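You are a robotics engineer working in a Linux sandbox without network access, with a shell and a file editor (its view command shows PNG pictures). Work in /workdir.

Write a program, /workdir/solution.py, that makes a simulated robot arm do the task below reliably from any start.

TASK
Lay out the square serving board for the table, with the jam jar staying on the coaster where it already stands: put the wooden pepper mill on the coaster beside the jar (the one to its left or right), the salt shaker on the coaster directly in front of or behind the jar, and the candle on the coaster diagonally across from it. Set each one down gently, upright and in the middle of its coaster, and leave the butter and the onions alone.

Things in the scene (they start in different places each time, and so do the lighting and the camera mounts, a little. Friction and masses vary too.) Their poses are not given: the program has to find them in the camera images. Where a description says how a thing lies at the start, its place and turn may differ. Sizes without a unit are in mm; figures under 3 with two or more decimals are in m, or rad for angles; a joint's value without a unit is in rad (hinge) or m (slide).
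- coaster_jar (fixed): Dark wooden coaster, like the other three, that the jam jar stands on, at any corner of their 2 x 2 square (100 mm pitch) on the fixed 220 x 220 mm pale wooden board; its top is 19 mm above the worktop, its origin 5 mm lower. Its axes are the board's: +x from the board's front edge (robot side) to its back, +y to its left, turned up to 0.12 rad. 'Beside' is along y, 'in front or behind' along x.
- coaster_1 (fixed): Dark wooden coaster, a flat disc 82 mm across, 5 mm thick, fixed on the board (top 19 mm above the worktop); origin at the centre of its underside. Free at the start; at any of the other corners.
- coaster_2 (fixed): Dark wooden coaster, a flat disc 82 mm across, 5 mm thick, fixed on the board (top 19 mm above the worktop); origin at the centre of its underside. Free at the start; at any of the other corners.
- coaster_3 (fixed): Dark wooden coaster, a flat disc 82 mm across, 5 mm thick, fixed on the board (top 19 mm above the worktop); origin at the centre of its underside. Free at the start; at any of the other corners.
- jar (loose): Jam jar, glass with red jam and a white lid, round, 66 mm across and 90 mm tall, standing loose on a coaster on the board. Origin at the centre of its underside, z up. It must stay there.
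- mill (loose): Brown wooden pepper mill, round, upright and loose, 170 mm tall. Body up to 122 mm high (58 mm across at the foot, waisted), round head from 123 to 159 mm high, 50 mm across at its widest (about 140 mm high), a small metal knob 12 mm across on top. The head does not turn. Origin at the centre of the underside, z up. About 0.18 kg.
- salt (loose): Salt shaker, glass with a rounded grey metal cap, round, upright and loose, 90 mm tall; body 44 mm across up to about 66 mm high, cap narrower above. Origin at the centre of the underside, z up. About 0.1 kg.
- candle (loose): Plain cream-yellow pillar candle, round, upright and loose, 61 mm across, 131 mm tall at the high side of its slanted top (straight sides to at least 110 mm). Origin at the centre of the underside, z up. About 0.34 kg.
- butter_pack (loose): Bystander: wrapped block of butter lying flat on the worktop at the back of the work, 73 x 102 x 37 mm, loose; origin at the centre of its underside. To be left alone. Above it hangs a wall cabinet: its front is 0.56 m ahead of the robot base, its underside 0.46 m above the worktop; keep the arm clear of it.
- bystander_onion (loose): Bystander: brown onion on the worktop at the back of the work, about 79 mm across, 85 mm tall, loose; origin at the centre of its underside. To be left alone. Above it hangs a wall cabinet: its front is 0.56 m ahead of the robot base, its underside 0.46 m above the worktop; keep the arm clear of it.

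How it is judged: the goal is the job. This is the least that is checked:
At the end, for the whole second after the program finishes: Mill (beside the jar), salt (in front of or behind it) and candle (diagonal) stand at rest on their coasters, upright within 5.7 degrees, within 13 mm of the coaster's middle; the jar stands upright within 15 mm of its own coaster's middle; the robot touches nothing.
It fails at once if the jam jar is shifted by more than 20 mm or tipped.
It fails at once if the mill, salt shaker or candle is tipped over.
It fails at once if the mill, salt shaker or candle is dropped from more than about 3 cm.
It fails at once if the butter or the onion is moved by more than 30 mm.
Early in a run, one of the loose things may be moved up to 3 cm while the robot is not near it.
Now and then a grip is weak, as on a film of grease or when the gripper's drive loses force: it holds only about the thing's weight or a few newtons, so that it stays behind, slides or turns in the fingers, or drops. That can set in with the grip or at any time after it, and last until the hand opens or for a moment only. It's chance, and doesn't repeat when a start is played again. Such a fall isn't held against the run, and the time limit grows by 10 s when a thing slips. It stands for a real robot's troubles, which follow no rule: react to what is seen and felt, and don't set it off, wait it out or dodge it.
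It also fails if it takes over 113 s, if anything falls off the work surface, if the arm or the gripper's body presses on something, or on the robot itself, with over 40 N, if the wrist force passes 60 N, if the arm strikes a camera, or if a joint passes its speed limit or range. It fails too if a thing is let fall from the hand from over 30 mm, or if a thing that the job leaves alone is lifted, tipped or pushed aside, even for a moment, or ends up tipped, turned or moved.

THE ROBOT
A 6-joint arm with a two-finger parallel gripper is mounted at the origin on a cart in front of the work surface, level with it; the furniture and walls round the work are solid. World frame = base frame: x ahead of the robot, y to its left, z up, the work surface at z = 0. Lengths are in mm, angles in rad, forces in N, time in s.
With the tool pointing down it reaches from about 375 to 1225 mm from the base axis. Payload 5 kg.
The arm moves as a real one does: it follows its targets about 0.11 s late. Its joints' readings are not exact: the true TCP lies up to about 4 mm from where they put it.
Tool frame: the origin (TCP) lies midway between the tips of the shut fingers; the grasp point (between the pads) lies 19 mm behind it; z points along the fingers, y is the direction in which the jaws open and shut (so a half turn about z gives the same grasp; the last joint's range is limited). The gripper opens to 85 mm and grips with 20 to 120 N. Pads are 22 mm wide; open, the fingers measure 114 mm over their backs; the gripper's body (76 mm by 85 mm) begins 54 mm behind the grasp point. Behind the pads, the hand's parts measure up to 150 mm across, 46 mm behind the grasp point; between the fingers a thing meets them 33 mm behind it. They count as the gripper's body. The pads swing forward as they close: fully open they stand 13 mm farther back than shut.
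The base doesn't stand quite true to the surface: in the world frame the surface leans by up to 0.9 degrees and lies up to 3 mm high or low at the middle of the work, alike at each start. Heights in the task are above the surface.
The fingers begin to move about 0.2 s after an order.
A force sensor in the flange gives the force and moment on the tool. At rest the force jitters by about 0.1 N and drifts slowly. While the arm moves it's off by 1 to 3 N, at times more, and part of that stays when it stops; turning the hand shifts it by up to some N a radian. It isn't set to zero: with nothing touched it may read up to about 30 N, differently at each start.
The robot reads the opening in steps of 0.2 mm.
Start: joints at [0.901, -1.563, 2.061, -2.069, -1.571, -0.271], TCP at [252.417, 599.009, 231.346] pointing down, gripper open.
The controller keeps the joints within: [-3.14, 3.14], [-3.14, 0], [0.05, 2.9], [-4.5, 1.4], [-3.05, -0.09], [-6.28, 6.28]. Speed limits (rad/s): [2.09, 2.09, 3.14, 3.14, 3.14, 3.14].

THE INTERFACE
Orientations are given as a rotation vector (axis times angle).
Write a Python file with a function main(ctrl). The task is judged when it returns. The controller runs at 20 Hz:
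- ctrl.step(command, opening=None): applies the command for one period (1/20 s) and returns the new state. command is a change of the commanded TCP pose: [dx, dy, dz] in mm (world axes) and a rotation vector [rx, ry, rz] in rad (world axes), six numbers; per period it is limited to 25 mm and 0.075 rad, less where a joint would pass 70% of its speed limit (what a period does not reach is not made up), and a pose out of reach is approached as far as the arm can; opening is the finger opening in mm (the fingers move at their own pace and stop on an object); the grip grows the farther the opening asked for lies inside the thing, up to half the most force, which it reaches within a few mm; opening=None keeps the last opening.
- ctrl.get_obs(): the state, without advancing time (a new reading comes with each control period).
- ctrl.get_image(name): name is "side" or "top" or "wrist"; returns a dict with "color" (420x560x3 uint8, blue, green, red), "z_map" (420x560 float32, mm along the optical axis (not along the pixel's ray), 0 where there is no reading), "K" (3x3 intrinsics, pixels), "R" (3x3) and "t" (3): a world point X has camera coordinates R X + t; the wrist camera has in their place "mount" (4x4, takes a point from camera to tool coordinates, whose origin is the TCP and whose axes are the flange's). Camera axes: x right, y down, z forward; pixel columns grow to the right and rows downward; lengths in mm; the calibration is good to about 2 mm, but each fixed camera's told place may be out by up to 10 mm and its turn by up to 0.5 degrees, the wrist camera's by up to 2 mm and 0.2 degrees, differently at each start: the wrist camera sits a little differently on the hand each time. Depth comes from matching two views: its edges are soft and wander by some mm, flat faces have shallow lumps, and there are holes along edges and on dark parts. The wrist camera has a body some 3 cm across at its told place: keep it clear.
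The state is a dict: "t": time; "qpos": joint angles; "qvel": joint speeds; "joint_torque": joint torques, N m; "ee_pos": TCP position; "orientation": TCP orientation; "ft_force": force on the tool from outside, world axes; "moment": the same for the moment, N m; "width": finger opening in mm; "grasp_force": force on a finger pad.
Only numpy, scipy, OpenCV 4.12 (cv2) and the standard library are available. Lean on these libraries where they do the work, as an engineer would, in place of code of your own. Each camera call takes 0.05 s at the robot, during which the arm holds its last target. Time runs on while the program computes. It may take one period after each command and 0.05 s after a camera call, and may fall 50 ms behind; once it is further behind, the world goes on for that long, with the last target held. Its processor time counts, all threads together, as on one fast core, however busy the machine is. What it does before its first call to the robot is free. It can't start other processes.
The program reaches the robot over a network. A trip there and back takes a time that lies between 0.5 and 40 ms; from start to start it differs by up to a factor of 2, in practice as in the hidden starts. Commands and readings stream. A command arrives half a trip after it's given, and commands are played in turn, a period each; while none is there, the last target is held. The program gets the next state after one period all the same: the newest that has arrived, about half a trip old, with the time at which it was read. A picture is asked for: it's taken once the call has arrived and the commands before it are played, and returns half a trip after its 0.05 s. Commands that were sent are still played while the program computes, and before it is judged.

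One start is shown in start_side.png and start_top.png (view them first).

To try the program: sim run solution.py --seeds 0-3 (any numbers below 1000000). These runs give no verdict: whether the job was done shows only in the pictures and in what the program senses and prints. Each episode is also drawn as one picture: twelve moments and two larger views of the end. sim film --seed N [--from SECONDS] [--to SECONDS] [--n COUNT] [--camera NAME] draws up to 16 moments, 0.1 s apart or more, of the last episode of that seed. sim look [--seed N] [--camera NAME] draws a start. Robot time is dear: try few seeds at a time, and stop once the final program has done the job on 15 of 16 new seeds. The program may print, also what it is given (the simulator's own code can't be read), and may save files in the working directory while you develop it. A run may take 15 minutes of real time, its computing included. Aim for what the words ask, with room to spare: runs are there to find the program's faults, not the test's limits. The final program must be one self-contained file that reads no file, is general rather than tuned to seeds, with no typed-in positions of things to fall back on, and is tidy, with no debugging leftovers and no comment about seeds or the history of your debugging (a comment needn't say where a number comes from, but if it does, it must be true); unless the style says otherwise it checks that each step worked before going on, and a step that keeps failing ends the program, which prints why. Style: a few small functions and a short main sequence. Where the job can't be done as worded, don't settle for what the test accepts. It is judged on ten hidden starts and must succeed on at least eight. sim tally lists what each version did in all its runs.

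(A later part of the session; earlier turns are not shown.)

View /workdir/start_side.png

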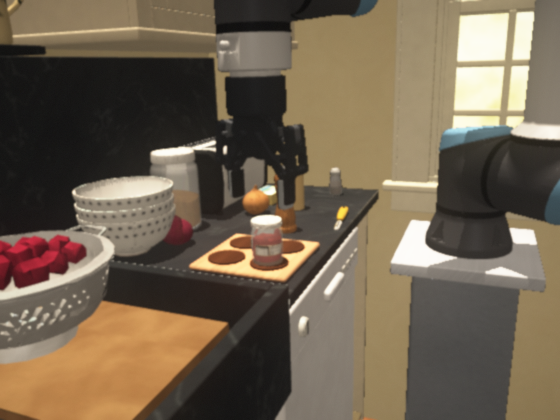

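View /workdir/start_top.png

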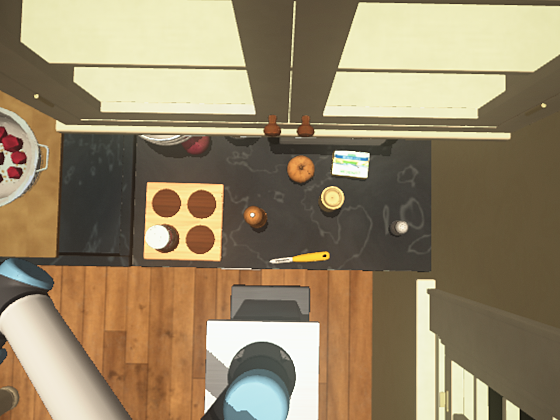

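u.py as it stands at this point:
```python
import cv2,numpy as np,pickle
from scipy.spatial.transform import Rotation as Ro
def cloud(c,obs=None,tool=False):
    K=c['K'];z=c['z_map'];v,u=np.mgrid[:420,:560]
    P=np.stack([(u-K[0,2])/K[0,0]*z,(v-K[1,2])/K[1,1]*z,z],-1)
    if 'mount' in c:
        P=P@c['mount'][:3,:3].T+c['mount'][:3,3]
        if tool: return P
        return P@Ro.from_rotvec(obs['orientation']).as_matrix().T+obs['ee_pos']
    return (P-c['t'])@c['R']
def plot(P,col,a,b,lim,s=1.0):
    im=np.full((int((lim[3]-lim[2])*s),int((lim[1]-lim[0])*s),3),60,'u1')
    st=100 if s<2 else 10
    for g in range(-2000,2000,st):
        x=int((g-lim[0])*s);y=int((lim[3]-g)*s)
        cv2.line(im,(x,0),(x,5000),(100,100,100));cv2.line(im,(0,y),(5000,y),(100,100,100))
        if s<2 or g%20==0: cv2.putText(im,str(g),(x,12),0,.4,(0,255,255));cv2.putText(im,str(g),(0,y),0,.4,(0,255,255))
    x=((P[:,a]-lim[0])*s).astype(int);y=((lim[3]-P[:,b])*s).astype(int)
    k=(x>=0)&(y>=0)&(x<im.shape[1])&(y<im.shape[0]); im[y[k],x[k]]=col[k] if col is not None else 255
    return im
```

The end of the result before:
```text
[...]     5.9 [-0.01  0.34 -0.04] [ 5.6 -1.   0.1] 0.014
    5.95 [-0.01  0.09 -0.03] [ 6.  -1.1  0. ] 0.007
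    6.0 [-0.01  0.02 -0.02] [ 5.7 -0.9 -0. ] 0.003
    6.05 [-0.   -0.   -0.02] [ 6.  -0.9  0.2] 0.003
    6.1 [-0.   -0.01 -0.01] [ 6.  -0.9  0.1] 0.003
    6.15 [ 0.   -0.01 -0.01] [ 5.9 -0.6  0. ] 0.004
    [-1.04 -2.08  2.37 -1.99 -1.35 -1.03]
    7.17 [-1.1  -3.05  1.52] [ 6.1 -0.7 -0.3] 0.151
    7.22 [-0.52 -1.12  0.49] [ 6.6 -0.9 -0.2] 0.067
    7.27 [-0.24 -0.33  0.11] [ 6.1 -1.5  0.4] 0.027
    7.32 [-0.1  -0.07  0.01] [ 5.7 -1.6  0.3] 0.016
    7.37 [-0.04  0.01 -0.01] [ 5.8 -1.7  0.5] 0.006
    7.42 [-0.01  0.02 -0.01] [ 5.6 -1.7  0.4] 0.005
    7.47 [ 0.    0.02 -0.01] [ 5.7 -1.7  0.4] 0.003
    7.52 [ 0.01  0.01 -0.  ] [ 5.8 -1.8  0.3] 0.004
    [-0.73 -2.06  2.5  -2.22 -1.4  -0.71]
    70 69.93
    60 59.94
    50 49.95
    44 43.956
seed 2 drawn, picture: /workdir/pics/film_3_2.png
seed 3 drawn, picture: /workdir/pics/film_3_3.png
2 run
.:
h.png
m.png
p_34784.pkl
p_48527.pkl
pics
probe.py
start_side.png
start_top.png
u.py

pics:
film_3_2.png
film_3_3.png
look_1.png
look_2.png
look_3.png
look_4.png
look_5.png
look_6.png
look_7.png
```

```bash
cd /workdir; python3 -c "
from u import *
rows=[]
for f in ('p_34784.pkl','p_48527.pkl'):
  d=[x for x in pickle.load(open(f,'rb')) if x[0]=='wrist']
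  hs=[]
  for n,c,o in d[:4]:
    W=cloud(c,o);h=cv2.applyColorMap(np.clip((W[...,2]+20)*255/200,0,255).astype('u1'),cv2.COLORMAP_TURBO);h[c['z_map']==0]=0
    hs.append(np.vstack([c['color'],h]))
  rows.append(np.hstack(hs))
cv2.imwrite('m.png',np.vstack(rows))
ps=[]
for n,c,o in d[4:]:
  T=cloud(c,tool=True);k=(c['z_map']>0)&(T[...,2]<20);ps.append(plot(T[k],None,1,2,(-90,90,-110,10),4))
cv2.imwrite('h.png',np.vstack([np.hstack(ps[:2]),np.hstack(ps[2:])]))
"
```

View /workdir/m.png

View /workdir/h.png

View /workdir/pics/film_3_3.png

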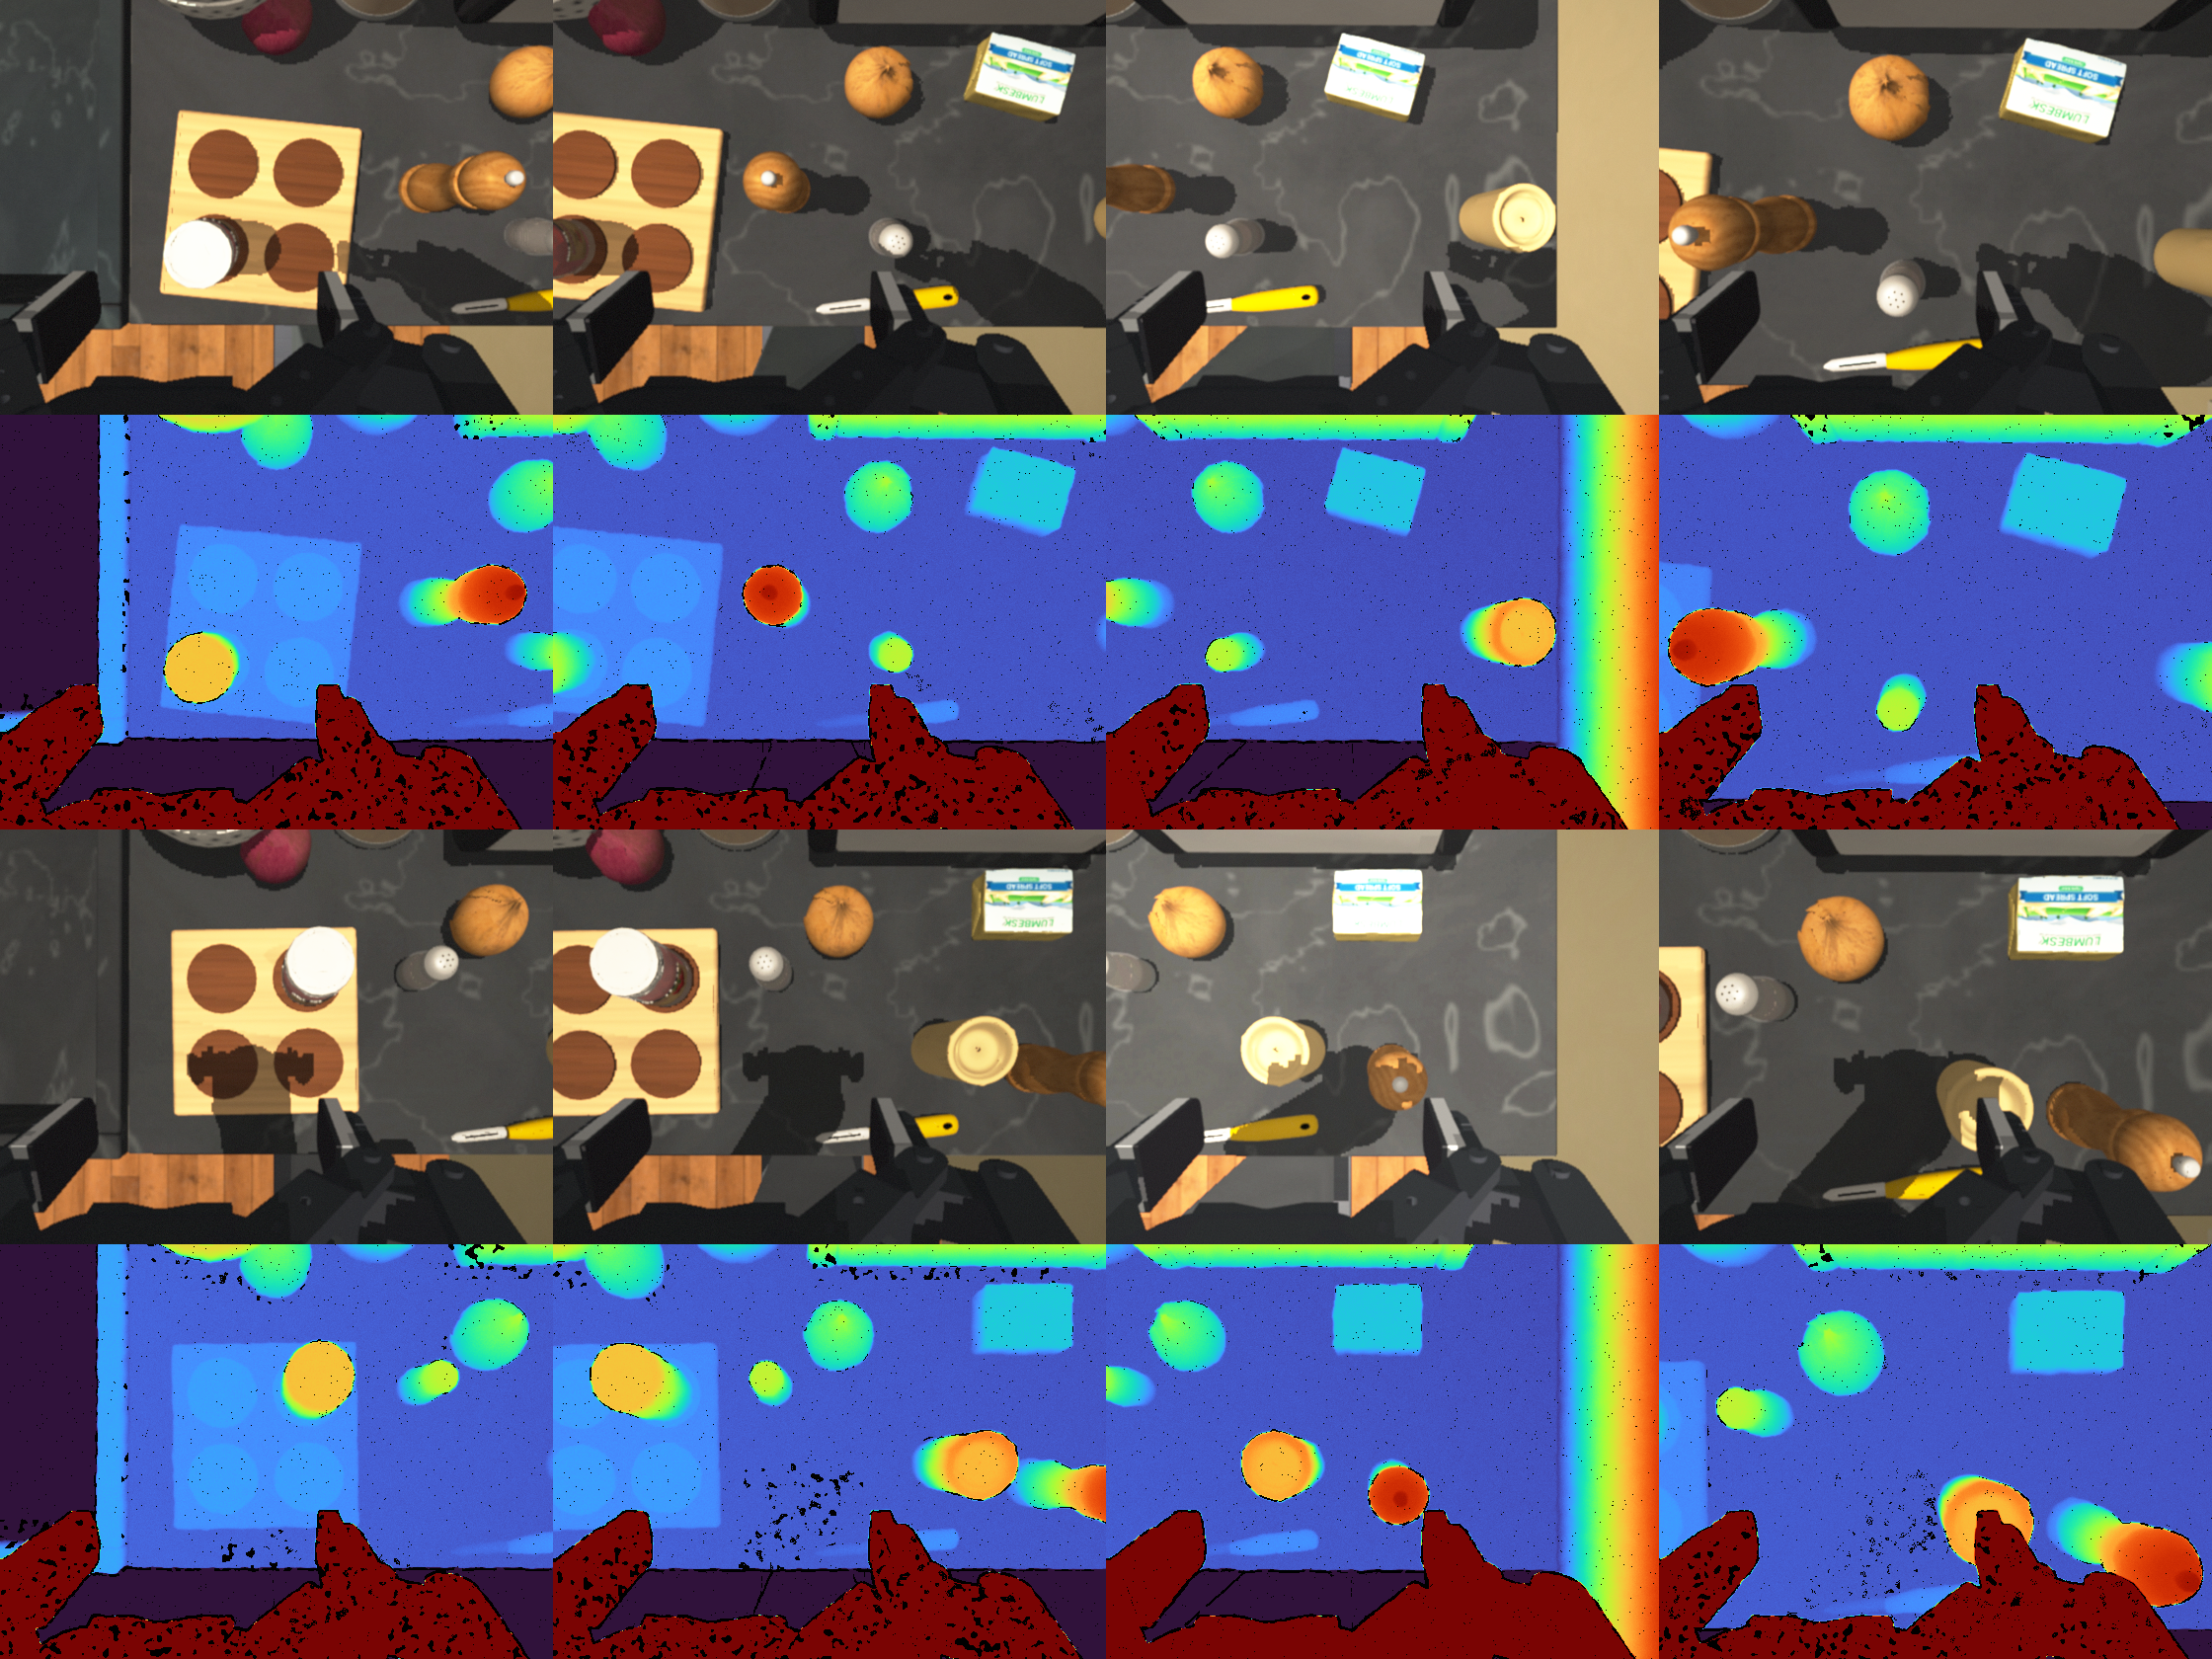

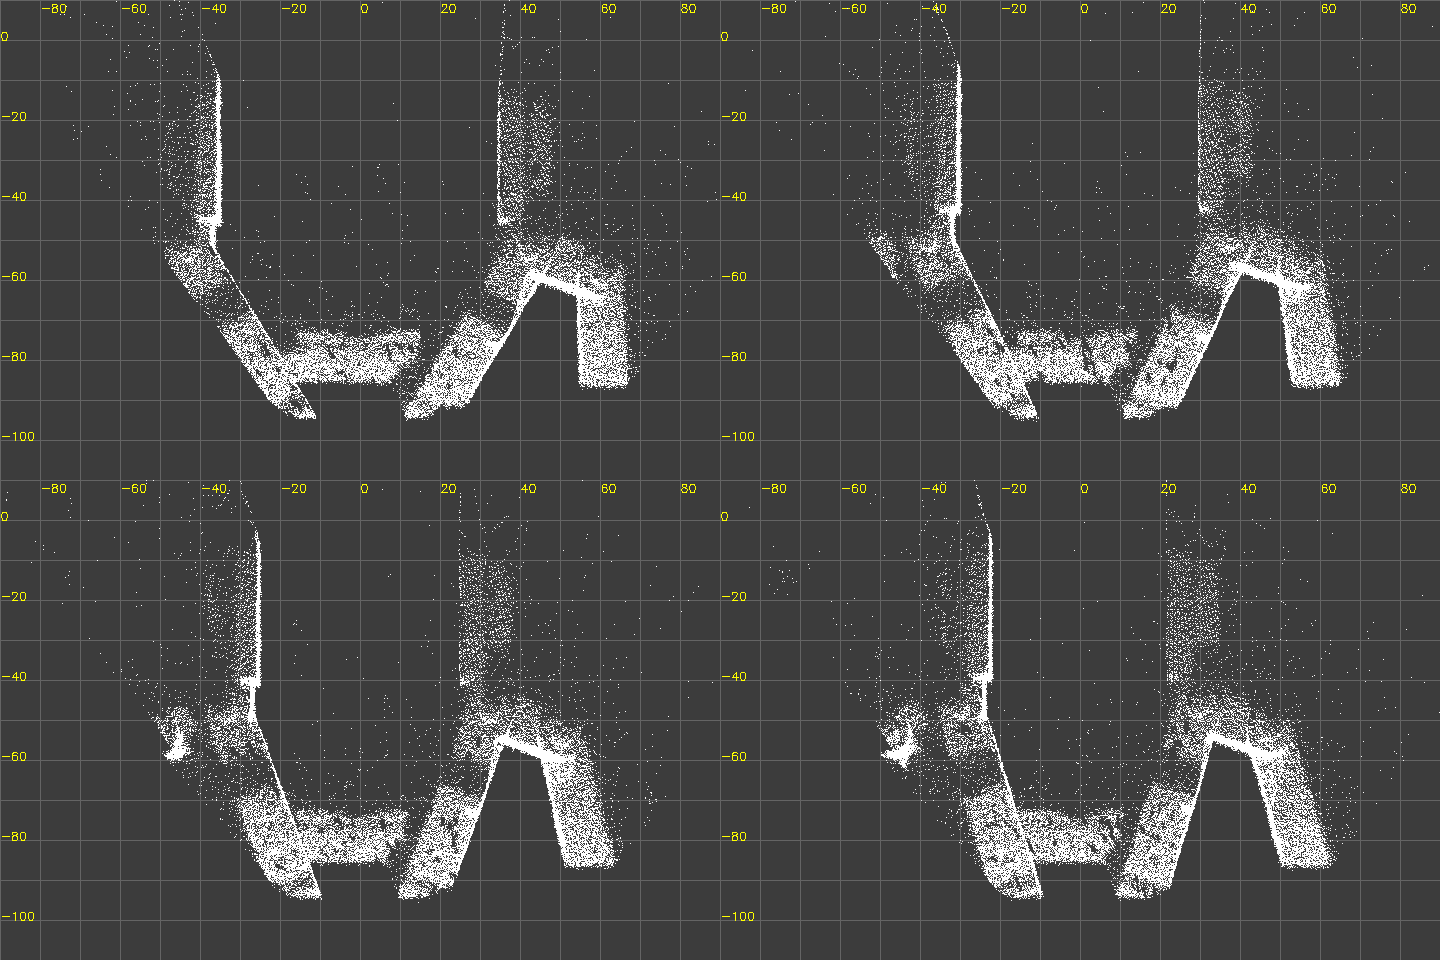

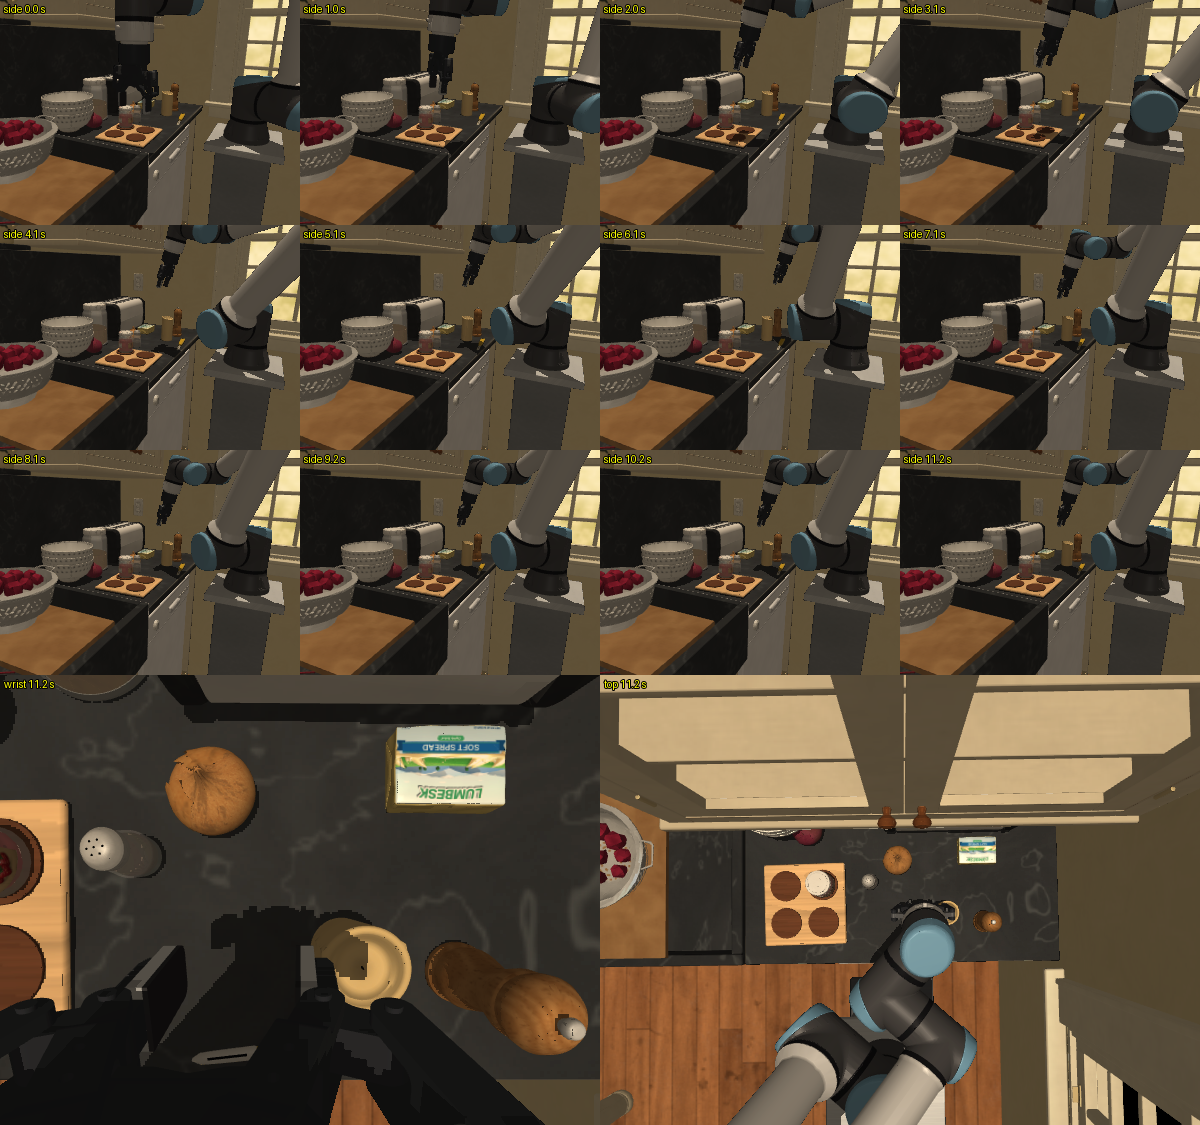

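```bash
cd /workdir; cat > solution.py <<'E'
"""Lay out the serving board: mill, salt and candle go on the three free coasters.

Each round surveys the worktop with the wrist camera and moves one thing that is not yet on its
coaster. The hand leans back, which keeps the wrist in front of the wall cabinet. Things travel just
above the surface and round their neighbours, so that one that slips has not far to fall.
Lengths are in mm. A "height" is measured from the worktop, a "z" in the world frame.
"""
from collections import namedtuple

import cv2
import numpy as np
from scipy import ndimage, sparse
from scipy.sparse.csgraph import dijkstra
from scipy.spatial.transform import Rotation

# grip_height, grip_width: where the pads take the thing; radius: of its widest part.
Shape = namedtuple("Shape", "height radius grip_height grip_width")
SHAPES = {"mill": Shape(170, 29, 140, 50), "salt": Shape(90, 22, 58, 44),
          "candle": Shape(131, 31, 107, 61), "jar": Shape(90, 33, None, None)}
COASTER_TOP, COASTER_RADIUS, PITCH = 19, 41, 100
CABINET_FRONT, CABINET_UNDERSIDE = 560, 460

PERIOD = 0.05
TILT = np.radians(15)
YAWS = np.radians([0, 15, -15, 30, -30, 45, -45, 60, -60])
PAD_DEPTH = 20                      # the gripped place lies this far behind the TCP
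JAW_PLAY, SQUEEZE = 22, 8           # opening over and under the thing's width
WRIST_RADIUS = 50
SURVEY_X, SURVEY_Z, TRAVEL_Z = 400, 290, 230
FREE_SPEED, NEAR_SPEED, CARRY_SPEED, TOUCH_SPEED = 300, 160, 130, 6
CARRY_GAP = 12                      # between a carried thing and what it passes over
CENTRED = 7                         # a thing this near its coaster's middle is in place
MAX_TRIES = 4

# The map of the worktop: square cells, indexed [x, y].
CELL, MAP_ORIGIN, MAP_SIZE = 4, np.array([260, -520]), (110, 240)
MAP_XY = np.moveaxis(np.indices(MAP_SIZE), 0, -1) * CELL + MAP_ORIGIN

View = namedtuple("View", "points valid color depth eye")
Thing = namedtuple("Thing", "xy base")      # base: height of its underside
Scene = namedtuple("Scene", "plane heights things")
Route = namedtuple("Route", "points ground level")


class StepFailed(Exception):
    """A step did not work; the round may be tried again."""


class GiveUp(Exception):
    """The job cannot be finished."""


# ---------------------------------------------------------------- motion

def hand_rotation(yaw):
    """Fingers down and a little forward, jaws level, camera on the far side."""
    return Rotation.from_euler("xyz", [np.pi, -TILT, yaw])


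class Arm:
    """Keeps the commanded pose and moves it smoothly."""

    def __init__(self, ctrl):
        self.ctrl = ctrl
        self.obs = ctrl.get_obs()
        self.adopt_measured_pose()

    def adopt_measured_pose(self):
        self.pos = np.array(self.obs["ee_pos"])
        self.rot = Rotation.from_rotvec(self.obs["orientation"])

    def step(self, pos, rot, opening=None):
        self.obs = self.ctrl.step(np.r_[pos - self.pos, (rot * self.rot.inv()).as_rotvec()], opening)
        self.pos, self.rot = pos, rot

    def wait(self, seconds, opening=None):
        for _ in range(round(seconds / PERIOD)):
            self.step(self.pos, self.rot, opening)

    def halt(self):
        """Take back the part of the motion that the arm has not made yet, as far as a step may."""
        self.step(self.pos + np.clip(self.obs["ee_pos"] - self.pos, -12, 12), self.rot)
        self.wait(0.25)

    def follow(self, points, speed, rot=None, opening=None, max_force=15, watch=None):
        """Run along a polyline. Halts and fails on an unexpected force, or if watch() fails."""
        points = np.vstack([self.pos, points])
        along = np.r_[0, np.cumsum(np.linalg.norm(np.diff(points, axis=0), axis=1))]
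        start_rot, start_force = self.rot, self.obs["ft_force"]
        turn = np.zeros(3) if rot is None else (rot * start_rot.inv()).as_rotvec()
        cruise = max(along[-1] / speed, np.linalg.norm(turn) / 0.9, 0.15)
        rates = np.convolve(np.ones(int(np.ceil(cruise / PERIOD))), np.hanning(9)[1:-1])
        try:
            for share in np.cumsum(rates) / rates.sum():
                pos = np.array([np.interp(share * along[-1], along, axis) for axis in points.T])
                self.step(pos, Rotation.from_rotvec(share * turn) * start_rot, opening)
                if np.linalg.norm(self.obs["ft_force"] - start_force) > max_force:
                    raise StepFailed("unexpected contact")
                if watch:
                    watch()
        except StepFailed:
            self.halt()
            raise

    def go(self, pos, rot=None, speed=FREE_SPEED, **options):
        """Move the empty hand in a straight line, come to rest and check the arrival."""
        for _ in range(3):
            self.follow(pos, speed, rot, **options)
            self.wait(0.2)
            if np.linalg.norm(self.obs["ee_pos"] - pos) < 1.5:
                return
            self.wait(0.2)
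            self.adopt_measured_pose()
        raise StepFailed(f"the hand did not reach {np.round(pos)}")


def back_along_tool(pos, rot, z):
    """The point at level z on the tool's axis through pos."""
    axis = rot.apply([0, 0, 1])
    return pos + axis * (z - pos[2]) / axis[2]


# ---------------------------------------------------------------- perception

def take_view(arm, camera):
    """A picture with a world point for each pixel. Depth edges and the hand are not valid."""
    image = arm.ctrl.get_image(camera)
    depth, K = image["z_map"], image["K"]
    v, u = np.indices(depth.shape)
    points = np.dstack([(u - K[0, 2]) / K[0, 0] * depth, (v - K[1, 2]) / K[1, 1] * depth, depth])
    spread = cv2.morphologyEx(depth, cv2.MORPH_GRADIENT, np.ones((3, 3)))
    valid = (depth > 0) & (spread < 4 + 0.012 * depth)
    if camera == "wrist":
        arm.obs = arm.ctrl.get_obs()
        tool = Rotation.from_rotvec(arm.obs["orientation"]).as_matrix()
        R, eye = tool @ image["mount"][:3, :3], tool @ image["mount"][:3, 3] + arm.obs["ee_pos"]
    else:
        R, eye = image["R"].T, -image["R"].T @ image["t"]
    return View(points @ R.T + eye, valid, image["color"], depth, eye)


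def surface_z(plane, xy):
    return xy @ plane[:2] + plane[2]


def heights_of(points, plane):
    return points[..., 2] - surface_z(plane, points[..., :2])


def cells_of(xy):
    cells = np.rint((xy - MAP_ORIGIN) / CELL).astype(int)
    return tuple(np.clip(cells, 0, np.array(MAP_SIZE) - 1).T)


def on_map(xy):
    return np.all((xy > MAP_XY[0, 0]) & (xy < MAP_XY[-1, -1]), axis=-1)


def fit_worktop(points):
    """Coefficients (a, b, c) of the worktop's plane z = a x + b y + c."""
    points = points[::11]
    points = points[on_map(points[:, :2]) & (np.abs(points[:, 2]) < 30)]
    plane = np.array([0, 0, np.percentile(points[:, 2], 30)])
    for band in (8, 6, 4, 3):
        near = points[np.abs(heights_of(points, plane)) < band]
        plane = np.linalg.lstsq(np.c_[near[:, :2], np.ones(len(near))], near[:, 2], rcond=None)[0]
    return plane


def find_wall(view):
    """The y of the nearest part of the wall on the robot's right, at the level of the wrist."""
    x, y, z = view.points[view.valid].T
    wall = y[(x > 150) & (x < CABINET_FRONT) & (y < 0) & (z > 250) & (z < CABINET_UNDERSIDE)]
    return np.percentile(wall, 97) if len(wall) > 100 else MAP_ORIGIN[1]


def find_coasters(view):
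    """The middles of the coasters, by the name of the thing that belongs on each."""
    plane = fit_worktop(view.points[view.valid])
    _, green, red = cv2.split(view.color.astype(np.float32))
    heights = heights_of(view.points, plane)
    brown = (green < 0.62 * red) & ((np.abs(heights - COASTER_TOP) < 10) | (view.depth == 0))
    free = []
    for contour in cv2.findContours(brown.astype(np.uint8), cv2.RETR_EXTERNAL, cv2.CHAIN_APPROX_NONE)[0]:
        u, v = contour[:, 0].T
        rim = view.points[v, u][view.depth[v, u] > 0]
        if len(rim) < 40:
            continue
        eye_height = heights_of(view.eye, plane)
        scale = (eye_height - COASTER_TOP) / (eye_height - heights_of(rim, plane))
        rim = (view.eye + (rim - view.eye) * scale[:, None])[:, :2].astype(np.float32)
        middle, radius = cv2.minEnclosingCircle(rim)
        if abs(radius - COASTER_RADIUS) < 5 and cv2.contourArea(rim) > 0.65 * np.pi * radius ** 2:
            free.append(np.array(middle))
    if len(free) != 3:
        raise StepFailed(f"saw {len(free)} free coasters in place of 3")
    # The coaster diagonal to the jar is the corner of the L that the free ones make.
    candle, *others = sorted(free, key=lambda c: np.linalg.norm(c - np.mean(free, axis=0)))
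    mill, salt = sorted(others, key=lambda c: abs(c[1] - candle[1]))
    if np.abs(np.linalg.norm([mill - candle, salt - candle], axis=1) - PITCH).max() > 8:
        raise StepFailed("the coasters seen do not make a square")
    return {"mill": mill, "salt": salt, "candle": candle, "jar": mill + salt - candle}


def identify(top, width, saturation):
    """Name a thing by its top part, whether it stands on the worktop or on the board."""
    if 160 < top < 200 and 35 < width < 62:
        return "mill"
    if 120 < top <= 160 and 50 < width < 74:
        return "candle"
    if 80 < top <= 120 and saturation < 0.45 and 25 < width < 78:
        return "salt" if width < 54 else "jar"
    return None


def read_scene(views, plane=None):
    """Fuse wrist views into a height map and find the things that stand on it."""
    masks = [view.valid & ~ndimage.maximum_filter((view.depth > 0) & (view.depth < 160), 9)
             & on_map(view.points[..., :2]) for view in views]
    points = np.vstack([view.points[mask] for view, mask in zip(views, masks)])
    colors = np.vstack([view.color[mask] for view, mask in zip(views, masks)])
    plane = fit_worktop(points) if plane is None else plane
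    height, cells = heights_of(points, plane), cells_of(points[:, :2])
    heights = np.zeros(MAP_SIZE)
    np.maximum.at(heights, cells, height)
    blobs, count = ndimage.label(heights > 60)
    labels, things = blobs[cells], {}
    for label in range(1, count + 1):
        members = np.flatnonzero(labels == label)
        if len(members) < 200:
            continue
        top = np.sort(height[members])[-15]
        upper = members[height[members] > top - 30]
        outline = cv2.moments(cv2.convexHull(points[upper, :2].astype(np.float32)))
        color = np.median(colors[upper], axis=0)
        name = identify(top, 2 * np.sqrt(outline["m00"] / np.pi), np.ptp(color) / (color.max() + 1))
        if name:
            xy = np.array([outline["m10"], outline["m01"]]) / outline["m00"]
            if xy[0] < CABINET_FRONT + 30:
                things[name] = Thing(xy, top - SHAPES[name].height)
    return Scene(plane, heights, things)


def view_from_above(arm, y):
    arm.go(np.array([SURVEY_X, y, SURVEY_Z]), hand_rotation(0), opening=85)
    return take_view(arm, "wrist")


def survey(arm, board_y, wall_y):
    """Look at the board, then on towards the wall until all the things are in plain view."""
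    views = []
    for y in np.linspace(board_y, wall_y + 210, 3):
        views.append(view_from_above(arm, y))
        scene = read_scene(views)
        if all(name in scene.things and scene.things[name].xy[1] > y - 190 for name in SHAPES):
            break
    missing = [name for name in SHAPES if name not in scene.things]
    if missing:
        raise StepFailed(f"not seen standing upright: {', '.join(missing)}")
    return scene


# ---------------------------------------------------------------- planning

def disc(radius):
    reach = int(radius / CELL)
    return np.hypot(*np.mgrid[-reach:reach + 1, -reach:reach + 1]) * CELL <= radius


def tcp_offset(shape, rot):
    """From the middle of a thing's underside to the TCP that grips it."""
    return np.array([0, 0, shape.grip_height]) + rot.apply([0, 0, PAD_DEPTH])


def obstacle_map(scene, name):
    """The height map without the thing to be moved, and with the others as full cylinders."""
    heights = scene.heights.copy()
    for other, thing in scene.things.items():
        shape, distance = SHAPES[other], np.linalg.norm(MAP_XY - thing.xy, axis=-1)
        if other == name:
            heights[(distance < shape.radius + 10) & (heights > COASTER_TOP + 4)] = max(thing.base, 0)
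        else:
            heights[distance < shape.radius] = thing.base + shape.height
    return heights


def hand_floor(heights, shape, rot):
    """For each cell, the least height of the held thing at which the open hand clears the map."""
    jaw = (shape.grip_width + JAW_PLAY) / 2
    # Boxes in the tool frame (x range, y range, front z): fingers, linkage, body, wrist, camera.
    # Each runs on backwards, to cover the approach along the tool's axis.
    boxes = [(-14, 14, -jaw - 15, jaw + 15, 0), (-20, 20, -jaw / 2 - 52, jaw / 2 + 52, -48),
             (-38, 38, -43, 43, -72), (-46, 46, -46, 46, -150), (30, 88, -45, 45, -120)]
    points = np.vstack([np.mgrid[x0:x1:30j, y0:y1:50j, front:-200:12j].reshape(3, -1).T
                        for x0, x1, y0, y1, front in boxes])
    points = rot.apply(points) + tcp_offset(shape, rot)
    cells = np.rint(points[:, :2] / CELL).astype(int)
    reach = np.abs(cells).max()
    underside = np.full((2 * reach + 1,) * 2, np.inf)
    np.minimum.at(underside, tuple((reach - cells).T), points[:, 2])
    return ndimage.grey_dilation(heights, footprint=np.isfinite(underside),
                                 structure=-np.minimum(underside, 1000), mode="constant")


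def wrist_room(xy, shape, rot, wall_y):
    """Room left between the wrist and the cabinet or the wall, with the thing held at xy."""
    wrist = xy + back_along_tool(tcp_offset(shape, rot), rot, CABINET_UNDERSIDE - 50)[:2]
    return np.minimum(CABINET_FRONT - wrist[..., 0], wrist[..., 1] - wall_y) - WRIST_RADIUS


def choose_rotation(heights, shape, ends, wall_y):
    """The least turned hand that has ample room at both ends; failing that, the one with most."""
    options = []
    for yaw in YAWS:
        rot = hand_rotation(yaw)
        floor = hand_floor(heights, shape, rot)
        room = min(min(np.linalg.norm(MAP_XY[floor > end.base - 5] - end.xy, axis=1).min(initial=99),
                       wrist_room(end.xy, shape, rot, wall_y)) for end in ends)
        options.append((room, rot, floor))
        if room >= 16:
            break
    room, rot, floor = max(options, key=lambda option: option[0])
    if room < 5:
        raise StepFailed("no room for the hand")
    return rot, floor


def cheapest_path(cost, start, goal):
    """The smoothed cheapest way over the map between two places, as rows of x, y."""
    index = np.arange(cost.size).reshape(cost.shape)
    tails, heads, weights = [], [], []
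    for move in ((1, 0), (0, 1), (1, 1), (1, -1), (1, 2), (1, -2), (2, 1), (2, -1)):
        tails.append(index[2:-2, 2:-2].ravel())
        heads.append(np.roll(index, move, (0, 1))[2:-2, 2:-2].ravel())
        weights.append((cost.flat[tails[-1]] + cost.flat[heads[-1]]) * np.hypot(*move))
    graph = sparse.csr_matrix((np.hstack(weights), (np.hstack(tails), np.hstack(heads))), (cost.size,) * 2)
    _, towards_goal = dijkstra(graph, False, index[cells_of(goal)], return_predecessors=True)
    nodes = [index[cells_of(start)]]
    while towards_goal[nodes[-1]] >= 0:
        nodes.append(towards_goal[nodes[-1]])
    path = np.vstack([[start] * 5, MAP_XY.reshape(-1, 2)[nodes[1:-1]], [goal] * 5])
    return ndimage.gaussian_filter1d(path, 1.3, axis=0, mode="nearest", radius=4)


def plan_transfer(scene, name, target, wall_y):
    """The hand's rotation and a low route for the thing's underside (x, y, height) to the target."""
    shape, thing, heights = SHAPES[name], scene.things[name], obstacle_map(scene, name)
    rot, hand = choose_rotation(heights, shape, [thing, Thing(target, COASTER_TOP)], wall_y)
    ground = ndimage.maximum_filter(heights, footprint=disc(shape.radius))
    level = ground - ndimage.minimum_filter(heights, footprint=disc(shape.radius)) < 8
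    contact = np.maximum(ground, hand)
    floors = [ndimage.maximum_filter(contact, footprint=disc(margin)) for margin in (8, 16, 24, 36)]
    # Dear are: climbing over things, passing near them, uneven ground, and a cramped arm.
    cost = 1 + 2.0 * ~level
    for floor, weight in zip(floors, (0.4, 0.08, 0.02, 0.005)):
        cost += weight * np.maximum(floor - COASTER_TOP - 6, 0)
    cost += 5 * np.maximum(20 - wrist_room(MAP_XY, shape, rot, wall_y), 0)
    cost += np.maximum(370 - MAP_XY[..., 0], 0)
    path = cheapest_path(cost, thing.xy, target)
    cells = cells_of(path)
    lift = ndimage.uniform_filter1d(ndimage.maximum_filter1d(floors[0][cells], 7), 5) + CARRY_GAP
    return rot, Route(np.c_[path, lift], ground[cells], (level & (contact < COASTER_TOP + 6))[cells])


def next_to_move(scene, coasters):
    """The next thing that is off its coaster, or None. No coaster is walled in before its turn."""
    by_nearness = sorted(["mill", "candle"], key=lambda name: -scene.things[name].xy[1])
    jar_on_far_side = coasters["jar"][1] > coasters["mill"][1]
    order = ["salt"] + by_nearness if jar_on_far_side else ["mill", "candle", "salt"]
    return next((name for name in order if offset_from_coaster(scene, coasters, name) > CENTRED), None)


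def offset_from_coaster(scene, coasters, name):
    return np.linalg.norm(scene.things[name].xy - coasters[name])


# ---------------------------------------------------------------- handling

class Grip:
    """Closes the fingers on a thing, then watches that it stays put in them."""

    def __init__(self, arm, name):
        self.arm, self.name, self.shape = arm, name, SHAPES[name]
        self.order = self.shape.grip_width - SQUEEZE
        self.steps = 0

    def close(self):
        arm = self.arm
        arm.wait(0.8, self.order)
        self.width, self.force = arm.obs["width"], arm.obs["grasp_force"]
        if abs(self.width - self.shape.grip_width) > 5:
            raise StepFailed(f"the fingers closed to {self.width:.0f} mm on the {self.name}")
        view = take_view(arm, "wrist")
        local = view.points - (arm.pos - tcp_offset(self.shape, arm.rot))
        self.pixels = (view.valid & (np.linalg.norm(local[..., :2], axis=-1) < self.shape.radius - 9)
                       & (np.abs(local[..., 2] - self.shape.height + 10) < 15))
        self.depth = view.depth[self.pixels]
        if len(self.depth) < 100:
            raise StepFailed(f"the {self.name} is not seen between the fingers")

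    def holds(self):
        return self.arm.obs["width"] > self.order + 1

    def slide(self):
        """How far the thing's top has moved in the wrist camera since it was gripped."""
        depth = self.arm.ctrl.get_image("wrist")["z_map"][self.pixels]
        return np.median(np.abs(depth - self.depth)[depth > 0]) if depth.any() else np.inf

    def watch(self):
        self.steps += 1
        obs = self.arm.obs
        if abs(obs["width"] - self.width) > 2.5 or obs["grasp_force"] < 0.25 * self.force:
            raise StepFailed(f"the grip on the {self.name} gave way")
        if self.steps % 5 == 0 and self.slide() > 3:
            raise StepFailed(f"the {self.name} slid in the fingers")


def lower_until_touch(arm, lowest_z):
    """Creep down until the held thing meets the surface. Returns whether that was felt."""
    arm.wait(0.2)
    unloaded = arm.obs["ft_force"][2]
    while arm.pos[2] > lowest_z:
        arm.step(arm.pos - [0, 0, TOUCH_SPEED * PERIOD], arm.rot)
        if arm.obs["ft_force"][2] - unloaded > 4:
            arm.halt()
            return True
    return False


def set_down(arm, grip, rest_z):
    """Lower the held thing on to the surface, where the TCP would be at rest_z if it had not slid."""
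    near_z = rest_z + min(grip.slide(), 40) + 4
    if arm.pos[2] > near_z:
        arm.follow(np.r_[arm.pos[:2], near_z], 60, max_force=8)
    if not lower_until_touch(arm, rest_z - 5):
        print(f"no touchdown was felt with the {grip.name}")


def let_go(arm, shape):
    """Open the fingers, and draw the hand back along its axis."""
    opening = shape.grip_width + JAW_PLAY
    for _ in range(30):
        arm.wait(PERIOD, opening)
        if arm.obs["width"] > opening - 2:
            break
    else:
        raise GiveUp("the fingers do not open")
    arm.wait(0.1)
    arm.go(back_along_tool(arm.pos, arm.rot, max(TRAVEL_Z, arm.pos[2] + 50)), speed=NEAR_SPEED, max_force=30)


def carry(arm, grip, tcp_path, rest_z, level):
    """Lift, carry and set down. After a slip, what is still held goes down on the last level spot."""
    try:
        arm.follow(tcp_path[0], 60, watch=grip.watch)
        arm.follow(tcp_path, CARRY_SPEED, watch=grip.watch, max_force=10)
    except StepFailed:
        if grip.holds():
            here = np.linalg.norm(tcp_path[:, :2] - arm.pos[:2], axis=1).argmin()
            spot = np.flatnonzero(level[:here + 1]).max(initial=0)
            if spot < here:
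                arm.follow(tcp_path[spot:here][::-1], 60, max_force=10)
            set_down(arm, grip, rest_z[spot])
        raise
    set_down(arm, grip, rest_z[-1])


def transfer(arm, scene, name, target, wall_y):
    """Move one thing to the target. Ends with the hand open and clear, whether it worked or not."""
    shape, thing = SHAPES[name], scene.things[name]
    rot, route = plan_transfer(scene, name, target, wall_y)

    def tcp_for(xy, height):
        z = surface_z(scene.plane, xy) + height
        return np.concatenate([xy, z[..., None]], axis=-1) + tcp_offset(shape, rot)

    arm.go(back_along_tool(tcp_for(*thing), rot, TRAVEL_Z), rot, opening=shape.grip_width + JAW_PLAY)
    seen = read_scene([take_view(arm, "wrist")], scene.plane).things.get(name)
    if seen is None or np.linalg.norm(seen.xy - thing.xy) > 10:
        raise StepFailed(f"the {name} is no longer where it was")
    grasp = tcp_for(*seen)
    path = route.points[:, :2] + np.outer(np.linspace(1, 0, len(route.points)), seen.xy - thing.xy)
    rest_z = tcp_for(path, np.r_[seen.base, route.ground[1:-1], COASTER_TOP])[:, 2]
    grip = Grip(arm, name)
    try:
        arm.follow(back_along_tool(grasp, rot, TRAVEL_Z - 10), NEAR_SPEED)
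        arm.go(grasp, speed=NEAR_SPEED, max_force=8)
        grip.close()
        carry(arm, grip, tcp_for(path, route.points[:, 2]), rest_z, route.level)
    finally:
        let_go(arm, shape)


# ---------------------------------------------------------------- the job

def with_retries(step, what):
    for _ in range(MAX_TRIES):
        try:
            return step()
        except StepFailed as error:
            print(f"{what}: {error}")
    raise GiveUp(f"{what} failed {MAX_TRIES} times")


def lay_out(arm):
    wall_y = find_wall(take_view(arm, "top"))
    rough = with_retries(lambda: find_coasters(take_view(arm, "top")), "finding the board")
    board_y = np.mean(list(rough.values()), axis=0)[1]
    coasters = with_retries(lambda: find_coasters(view_from_above(arm, board_y)), "measuring the board")
    tries = dict.fromkeys(SHAPES, 0)
    while True:
        scene = with_retries(lambda: survey(arm, board_y, wall_y), "surveying")
        name = next_to_move(scene, coasters)
        if name is None:
            return {name: offset_from_coaster(scene, coasters, name) for name in SHAPES}
        if tries[name] == MAX_TRIES:
            raise GiveUp(f"the {name} is not on its coaster after {MAX_TRIES} tries")
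        tries[name] += 1
        print(f"{arm.obs['t']:.0f} s: moving the {name}")
        try:
            transfer(arm, scene, name, coasters[name], wall_y)
        except StepFailed as error:
            print(f"{arm.obs['t']:.0f} s: {error}")


def main(ctrl):
    try:
        offsets = lay_out(Arm(ctrl))
    except GiveUp as error:
        print(f"Stopped: {error}")
    else:
        print("Done. Off centre:", ", ".join(f"{name} {mm:.1f} mm" for name, mm in offsets.items()))
E
cat > off.py <<'E'
import pickle,glob,time,numpy as np,cv2,solution as S
class C:
    def __init__(s,c,o): s.c,s.o=c,o
    def get_image(s,n): return s.c
    def get_obs(s): return s.o
def V(x): return S.take_view(S.Arm(C(x[1],x[2])),x[0])
def draw(scene,route):
    h=cv2.applyColorMap(np.clip(scene.heights*255/200,0,255).astype('u1'),cv2.COLORMAP_TURBO)
    h=cv2.resize(h,None,fx=3,fy=3,interpolation=cv2.INTER_NEAREST)
    for p,l in zip(route.points,route.level):
        q=((p[:2]-S.MAP_ORIGIN)/4+.5)*3;cv2.circle(h,(int(q[1]),int(q[0])),2,(255,255,255) if l else (0,0,255),-1)
    return h[::-1,::-1]
if __name__=='__main__':
  ims=[]
  for f in sorted(glob.glob('p_*.pkl')):
    d=pickle.load(open(f,'rb'));t=time.process_time()
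    top=V(d[0]);wall=S.find_wall(top);print(wall,S.find_coasters(top),time.process_time()-t)
    w=[V(x) for x in d if x[0]=='wrist'];co=S.find_coasters(w[0]);print(co)
    for v in w[:4]: print({k:(t.xy.round(1),t.base.round(1)) for k,t in S.read_scene([v]).things.items()})
    t=time.process_time();sc=S.read_scene(w[:3]);print(sc.things,sc.plane,time.process_time()-t);row=[]
    while (n:=S.next_to_move(sc,co)):
        t=time.process_time();rot,r=S.plan_transfer(sc,n,co[n],wall);print(n,rot.as_euler('xyz',degrees=True).round(),r.points[:,2].max(),time.process_time()-t)
        row.append(draw(sc,r));H=S.obstacle_map(sc,n);sc.things[n]=S.Thing(co[n],19);sc=S.Scene(sc.plane,H,sc.things);sc=S.Scene(sc.plane,S.obstacle_map(sc,None),sc.things)
    ims.append(np.vstack(row))
  cv2.imwrite('m.png',np.hstack(ims))
E
OMP_NUM_THREADS=1 python3 off.py
```

View /workdir/m.png

```text
-458.3502193761731 {'mill': array([390.91299438, 174.96618652]), 'salt': array([500.30444336, 262.74047852]), 'candle': array([491.33700562, 163.3197937 ]), 'jar': array([399.88043213, 274.38687134])} 0.040494576000000004
{'mill': array([386.0617981 , 169.80767822]), 'salt': array([495.33505249, 258.49676514]), 'candle': array([485.09573364, 159.29264832]), 'jar': array([396.30111694, 269.01179504])}
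{'jar': (array([400.4, 269.6]), np.float64(20.9)), 'mill': (array([464.7,  23.6]), np.float64(-0.0))}
{'salt': (array([410.9, -97.6]), np.float64(-0.5)), 'mill': (array([464.5,  15.6]), np.float64(0.2))}
{'salt': (array([ 411., -104.]), np.float64(-0.4)), 'candle': (array([ 434.3, -386.5]), np.float64(0.2))}
{'salt': (array([ 412.3, -100.4]), np.float64(-0.3)), 'mill': (array([466. ,  11.5]), np.float64(0.1))}
{'jar': Thing(xy=array([400.31126384, 268.59844227]), base=np.float64(21.149335063199658)), 'salt': Thing(xy=array([411.39141282, -98.9015199 ]), base=np.float64(-0.29078849646550964)), 'candle': Thing(xy=array([ 434.33977672, -386.46513326]), base=np.float64(-0.06733367013447378)), 'mill': Thing(xy=array([464.76785398,  18.65011631]), base=np.float64(0.8683958405773069))} [-0.00266541  0.00558537  0.66402303] 0.08741611400000004
salt [180. -15.   0.] 34.2446789757613 0.082757372
mill [180. -15.   0.] 34.335997314661945 0.08066535100000005
candle [180. -15.   0.] 34.43717796799422 0.07429933899999996
-465.1898073714548 {'mill': array([508.38439941, 252.5483551 ]), 'salt': array([410.53457642, 150.87365723]), 'candle': array([408.49133301, 250.7802124 ]), 'jar': array([510.42764282, 152.64179993])} 0.025565478999999947
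{'mill': array([512.29101562, 260.01785278]), 'salt': array([414.41589355, 158.66438293]), 'candle': array([413.00939941, 258.41925049]), 'jar': array([513.69750977, 160.26298523])}
{'jar': (array([511.7, 159.2]), np.float64(20.9)), 'salt': (array([517.2,  36.1]), np.float64(-0.6))}
{'candle': (array([ 430.9, -164.4]), np.float64(-0.1)), 'jar': (array([510.8, 154.9]), np.float64(21.1)), 'salt': (array([515.8,  30.2]), np.float64(-0.4))}
{'mill': (array([ 406.9, -273.6]), np.float64(0.1)), 'candle': (array([ 430.2, -167.4]), np.float64(0.0))}
{'mill': (array([ 410.4, -268.8]), np.float64(0.1)), 'candle': (array([ 434.4, -164.2]), np.float64(0.2)), 'salt': (array([517.4,  26.7]), np.float64(-0.4))}
{'mill': Thing(xy=array([ 406.92126579, -271.39925707]), base=np.float64(0.006080395968496077)), 'candle': Thing(xy=array([ 430.56503451, -165.70902496]), base=np.float64(0.25257066696440233)), 'jar': Thing(xy=array([510.97094626, 156.60553145]), base=np.float64(21.37556007556232)), 'salt': Thing(xy=array([516.64803673,  31.12509507]), base=np.float64(-0.07718030475960802))} [-0.00350183  0.00681477  2.35257706] 0.07046239700000001
mill [180. -15.   0.] 34.106150403838896 0.06987848699999999
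candle [180. -15.   0.] 34.261451002064014 0.067969846
salt [180. -15.  60.] 34.880371726826844 0.42757631500000004
```

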